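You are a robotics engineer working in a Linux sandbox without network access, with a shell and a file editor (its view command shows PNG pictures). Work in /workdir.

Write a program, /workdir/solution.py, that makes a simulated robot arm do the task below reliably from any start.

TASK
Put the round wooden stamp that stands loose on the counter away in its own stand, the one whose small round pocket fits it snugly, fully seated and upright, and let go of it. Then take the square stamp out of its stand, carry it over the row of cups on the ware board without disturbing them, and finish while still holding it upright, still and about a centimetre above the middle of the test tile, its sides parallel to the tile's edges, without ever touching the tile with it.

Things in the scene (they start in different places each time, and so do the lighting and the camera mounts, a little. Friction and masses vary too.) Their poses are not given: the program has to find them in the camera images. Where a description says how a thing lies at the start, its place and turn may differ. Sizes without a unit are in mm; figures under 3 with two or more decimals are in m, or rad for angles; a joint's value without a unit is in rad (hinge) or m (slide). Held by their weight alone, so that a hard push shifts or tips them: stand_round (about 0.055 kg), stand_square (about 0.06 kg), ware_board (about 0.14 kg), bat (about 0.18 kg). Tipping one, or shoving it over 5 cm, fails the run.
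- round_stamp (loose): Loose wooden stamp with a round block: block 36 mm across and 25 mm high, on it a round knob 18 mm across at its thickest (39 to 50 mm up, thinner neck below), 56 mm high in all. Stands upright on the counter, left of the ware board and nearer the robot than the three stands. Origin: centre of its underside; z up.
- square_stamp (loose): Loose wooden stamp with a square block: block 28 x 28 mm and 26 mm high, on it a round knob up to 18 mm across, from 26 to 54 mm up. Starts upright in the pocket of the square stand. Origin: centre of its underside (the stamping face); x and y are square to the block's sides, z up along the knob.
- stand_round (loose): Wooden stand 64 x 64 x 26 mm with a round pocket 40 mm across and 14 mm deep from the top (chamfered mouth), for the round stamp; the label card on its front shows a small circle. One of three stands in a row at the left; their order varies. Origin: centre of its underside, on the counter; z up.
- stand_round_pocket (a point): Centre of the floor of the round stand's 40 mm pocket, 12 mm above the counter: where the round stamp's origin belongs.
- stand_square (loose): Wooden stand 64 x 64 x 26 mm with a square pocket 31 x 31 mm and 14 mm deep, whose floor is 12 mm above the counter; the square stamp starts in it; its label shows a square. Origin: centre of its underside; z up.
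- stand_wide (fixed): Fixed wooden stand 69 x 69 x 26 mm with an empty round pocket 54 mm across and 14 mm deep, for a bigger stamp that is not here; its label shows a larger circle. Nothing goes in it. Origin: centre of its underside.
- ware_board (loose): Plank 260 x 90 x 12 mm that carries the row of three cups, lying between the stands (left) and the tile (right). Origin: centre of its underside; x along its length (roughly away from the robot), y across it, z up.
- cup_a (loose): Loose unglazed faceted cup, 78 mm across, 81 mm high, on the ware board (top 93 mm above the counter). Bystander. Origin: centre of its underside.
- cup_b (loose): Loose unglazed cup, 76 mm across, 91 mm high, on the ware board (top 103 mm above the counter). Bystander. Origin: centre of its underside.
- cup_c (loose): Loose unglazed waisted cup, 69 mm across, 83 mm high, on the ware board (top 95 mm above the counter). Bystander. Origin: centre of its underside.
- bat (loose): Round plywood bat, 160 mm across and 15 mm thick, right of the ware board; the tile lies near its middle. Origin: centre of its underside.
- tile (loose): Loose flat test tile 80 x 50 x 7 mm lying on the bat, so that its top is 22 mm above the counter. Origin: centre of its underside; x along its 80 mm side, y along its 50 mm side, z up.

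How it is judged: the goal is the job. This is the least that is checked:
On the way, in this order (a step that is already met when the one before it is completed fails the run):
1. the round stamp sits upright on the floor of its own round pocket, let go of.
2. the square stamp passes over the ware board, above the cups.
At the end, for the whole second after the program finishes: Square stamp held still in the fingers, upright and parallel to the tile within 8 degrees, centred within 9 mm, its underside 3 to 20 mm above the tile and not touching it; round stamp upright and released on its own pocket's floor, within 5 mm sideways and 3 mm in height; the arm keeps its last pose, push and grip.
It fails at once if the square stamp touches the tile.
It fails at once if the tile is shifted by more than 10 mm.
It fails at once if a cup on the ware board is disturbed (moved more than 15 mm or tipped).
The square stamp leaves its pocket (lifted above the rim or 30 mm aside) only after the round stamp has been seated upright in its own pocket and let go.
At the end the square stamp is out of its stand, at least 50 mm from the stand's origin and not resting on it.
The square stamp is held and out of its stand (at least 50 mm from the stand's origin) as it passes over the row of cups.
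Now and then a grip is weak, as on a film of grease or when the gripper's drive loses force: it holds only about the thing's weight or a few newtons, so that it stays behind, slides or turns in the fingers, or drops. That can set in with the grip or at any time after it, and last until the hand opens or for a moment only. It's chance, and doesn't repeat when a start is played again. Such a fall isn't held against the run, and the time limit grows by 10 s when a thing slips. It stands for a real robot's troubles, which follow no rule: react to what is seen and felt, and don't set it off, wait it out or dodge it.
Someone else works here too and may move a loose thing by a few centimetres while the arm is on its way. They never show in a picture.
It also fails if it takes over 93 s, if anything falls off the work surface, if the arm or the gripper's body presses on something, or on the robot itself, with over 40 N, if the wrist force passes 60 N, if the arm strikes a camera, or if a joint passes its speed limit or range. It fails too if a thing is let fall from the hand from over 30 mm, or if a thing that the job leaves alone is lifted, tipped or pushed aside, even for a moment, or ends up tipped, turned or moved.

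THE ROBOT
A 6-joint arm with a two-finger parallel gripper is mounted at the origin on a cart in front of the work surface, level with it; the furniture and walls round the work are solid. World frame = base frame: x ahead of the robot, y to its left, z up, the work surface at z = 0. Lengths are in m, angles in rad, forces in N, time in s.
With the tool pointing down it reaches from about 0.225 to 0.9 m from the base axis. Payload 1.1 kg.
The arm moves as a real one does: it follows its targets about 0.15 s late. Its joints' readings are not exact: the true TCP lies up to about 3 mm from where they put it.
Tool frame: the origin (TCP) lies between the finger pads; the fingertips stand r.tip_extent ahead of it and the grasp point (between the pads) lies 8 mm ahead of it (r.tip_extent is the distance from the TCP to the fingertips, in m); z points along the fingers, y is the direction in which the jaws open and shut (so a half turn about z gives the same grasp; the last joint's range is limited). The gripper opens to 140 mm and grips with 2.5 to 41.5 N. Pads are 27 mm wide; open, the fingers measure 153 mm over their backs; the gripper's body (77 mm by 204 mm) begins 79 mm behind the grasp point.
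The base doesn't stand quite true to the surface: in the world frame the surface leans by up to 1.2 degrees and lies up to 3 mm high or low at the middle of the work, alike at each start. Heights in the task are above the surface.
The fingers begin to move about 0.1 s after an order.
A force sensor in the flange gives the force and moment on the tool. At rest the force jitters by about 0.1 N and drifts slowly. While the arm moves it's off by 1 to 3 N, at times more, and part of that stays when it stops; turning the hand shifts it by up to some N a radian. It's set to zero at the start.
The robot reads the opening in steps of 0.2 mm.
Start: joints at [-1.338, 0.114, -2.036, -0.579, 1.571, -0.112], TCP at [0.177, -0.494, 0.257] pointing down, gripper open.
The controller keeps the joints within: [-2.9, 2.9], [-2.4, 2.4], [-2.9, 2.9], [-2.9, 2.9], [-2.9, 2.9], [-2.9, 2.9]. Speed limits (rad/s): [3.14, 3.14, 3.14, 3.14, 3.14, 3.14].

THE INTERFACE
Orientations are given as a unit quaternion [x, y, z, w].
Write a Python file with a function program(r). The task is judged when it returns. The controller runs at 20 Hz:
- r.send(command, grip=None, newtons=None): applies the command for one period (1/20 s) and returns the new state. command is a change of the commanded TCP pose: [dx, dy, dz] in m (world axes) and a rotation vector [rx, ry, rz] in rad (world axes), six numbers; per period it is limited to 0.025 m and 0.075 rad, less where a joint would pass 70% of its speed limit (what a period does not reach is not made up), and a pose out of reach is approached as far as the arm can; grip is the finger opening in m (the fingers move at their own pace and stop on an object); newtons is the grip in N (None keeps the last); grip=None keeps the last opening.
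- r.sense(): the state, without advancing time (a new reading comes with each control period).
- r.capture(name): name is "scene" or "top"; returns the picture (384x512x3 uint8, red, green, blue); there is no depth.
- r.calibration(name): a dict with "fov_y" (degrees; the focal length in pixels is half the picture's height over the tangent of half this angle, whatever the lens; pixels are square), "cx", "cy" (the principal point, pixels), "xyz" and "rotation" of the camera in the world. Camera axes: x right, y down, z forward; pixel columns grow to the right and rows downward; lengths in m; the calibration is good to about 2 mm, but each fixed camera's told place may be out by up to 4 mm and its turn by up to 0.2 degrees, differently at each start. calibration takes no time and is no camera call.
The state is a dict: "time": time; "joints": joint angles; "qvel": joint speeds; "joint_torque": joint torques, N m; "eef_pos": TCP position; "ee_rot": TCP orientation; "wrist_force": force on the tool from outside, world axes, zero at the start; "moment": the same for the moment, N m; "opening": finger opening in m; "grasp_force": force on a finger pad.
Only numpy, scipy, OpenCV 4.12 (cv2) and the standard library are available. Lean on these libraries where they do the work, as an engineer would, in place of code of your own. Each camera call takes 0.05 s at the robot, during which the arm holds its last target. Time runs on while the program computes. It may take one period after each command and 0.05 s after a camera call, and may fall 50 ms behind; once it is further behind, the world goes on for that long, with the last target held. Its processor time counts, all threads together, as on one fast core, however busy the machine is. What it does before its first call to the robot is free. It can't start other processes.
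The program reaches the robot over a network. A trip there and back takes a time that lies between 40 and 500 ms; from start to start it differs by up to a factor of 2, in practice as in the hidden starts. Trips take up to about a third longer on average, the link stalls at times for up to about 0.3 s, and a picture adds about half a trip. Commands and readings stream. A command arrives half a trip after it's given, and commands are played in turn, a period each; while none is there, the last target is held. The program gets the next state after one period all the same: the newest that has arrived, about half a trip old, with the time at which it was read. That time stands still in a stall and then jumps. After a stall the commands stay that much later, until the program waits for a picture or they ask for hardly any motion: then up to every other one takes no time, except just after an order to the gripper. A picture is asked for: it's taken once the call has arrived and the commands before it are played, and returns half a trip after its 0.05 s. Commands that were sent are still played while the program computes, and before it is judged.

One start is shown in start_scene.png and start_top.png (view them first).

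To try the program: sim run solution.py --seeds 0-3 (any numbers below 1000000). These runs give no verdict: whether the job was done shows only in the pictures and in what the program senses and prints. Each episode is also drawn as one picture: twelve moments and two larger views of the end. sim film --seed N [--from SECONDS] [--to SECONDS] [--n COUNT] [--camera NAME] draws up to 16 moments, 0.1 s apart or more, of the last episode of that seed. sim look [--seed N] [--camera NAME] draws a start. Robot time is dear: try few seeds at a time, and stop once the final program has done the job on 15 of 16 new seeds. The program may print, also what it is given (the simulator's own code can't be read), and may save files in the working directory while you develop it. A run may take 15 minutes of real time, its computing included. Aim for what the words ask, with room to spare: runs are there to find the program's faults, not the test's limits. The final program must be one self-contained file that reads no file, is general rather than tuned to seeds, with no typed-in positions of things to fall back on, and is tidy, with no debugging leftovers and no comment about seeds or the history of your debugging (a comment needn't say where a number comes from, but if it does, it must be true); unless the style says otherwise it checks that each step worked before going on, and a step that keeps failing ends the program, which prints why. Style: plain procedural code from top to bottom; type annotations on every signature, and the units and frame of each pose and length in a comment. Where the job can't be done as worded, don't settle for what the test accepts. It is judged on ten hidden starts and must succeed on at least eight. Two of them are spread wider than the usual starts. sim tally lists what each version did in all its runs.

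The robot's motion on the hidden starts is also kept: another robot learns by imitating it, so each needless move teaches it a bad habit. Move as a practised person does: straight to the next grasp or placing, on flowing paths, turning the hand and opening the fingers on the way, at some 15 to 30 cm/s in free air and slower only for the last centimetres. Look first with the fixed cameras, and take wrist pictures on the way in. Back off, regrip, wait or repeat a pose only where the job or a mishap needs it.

```bash
cd /workdir; ls -la; sim --help; nproc; python3 -V
```

View /workdir/start_scene.png

View /workdir/start_top.png

```text
total 600
drwxr-xr-x  3 agent agent   4096 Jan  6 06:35 .
drwxr-xr-x 23 root  root    4096 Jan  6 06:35 ..
drwxr-xr-x  2 agent agent   4096 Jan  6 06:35 pics
-rw-r--r--  1 agent agent 301807 Jan  1  1970 start_scene.png
-rw-r--r--  1 agent agent 297445 Jan  1  1970 start_top.png
usage: sim [-h] {run,look,film,tally} ...

positional arguments:
  {run,look,film,tally}

options:
  -h, --help            show this help message and exit
4
Python 3.13.15
```

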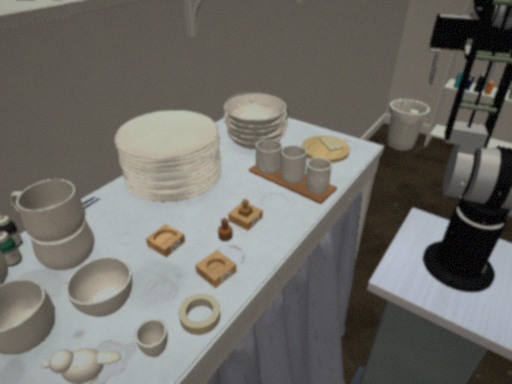

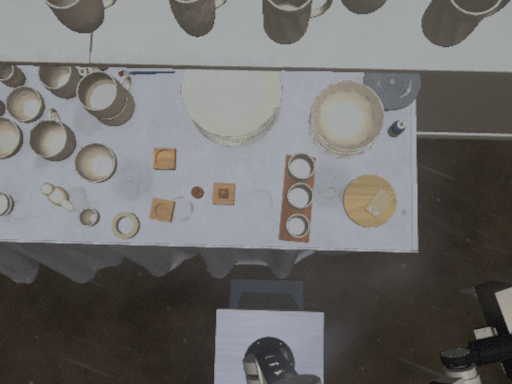

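```bash
cd /workdir; sim run --help; sim look --help; sim film --help; sim tally; ls pics; python3 -c "import matplotlib, PIL"; pip list 2>/dev/null
for s in 0 1 2 3; do sim look --seed $s; done; ls -la pics
```

```text
usage: sim run [-h] [--seeds SEEDS] [--film] program

positional arguments:
  program

options:
  -h, --help     show this help message and exit
  --seeds SEEDS
  --film
usage: sim look [-h] [--seed SEED] [--camera CAMERA]

options:
  -h, --help       show this help message and exit
  --seed SEED
  --camera CAMERA
usage: sim film [-h] [--seed SEED] [--from START] [--to STOP] [--n N]
                [--camera CAMERA]

options:
  -h, --help       show this help message and exit
  --seed SEED
  --from START
  --to STOP
  --n N
  --camera CAMERA
no runs yet
picture: /workdir/pics/look_1.png
picture: /workdir/pics/look_2.png
picture: /workdir/pics/look_3.png
picture: /workdir/pics/look_4.png
total 1196
drwxr-xr-x 2 agent agent   4096 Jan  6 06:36 .
drwxr-xr-x 3 agent agent   4096 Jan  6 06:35 ..
-rw-r--r-- 1 agent agent 296441 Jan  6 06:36 look_1.png
-rw-r--r-- 1 agent agent 301087 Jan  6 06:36 look_2.png
-rw-r--r-- 1 agent agent 304405 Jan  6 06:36 look_3.png
-rw-r--r-- 1 agent agent 305290 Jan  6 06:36 look_4.png
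Traceback (most recent call last):
  File "<string>", line 1, in <module>
    import matplotlib, PIL
ModuleNotFoundError: No module named 'matplotlib'
```

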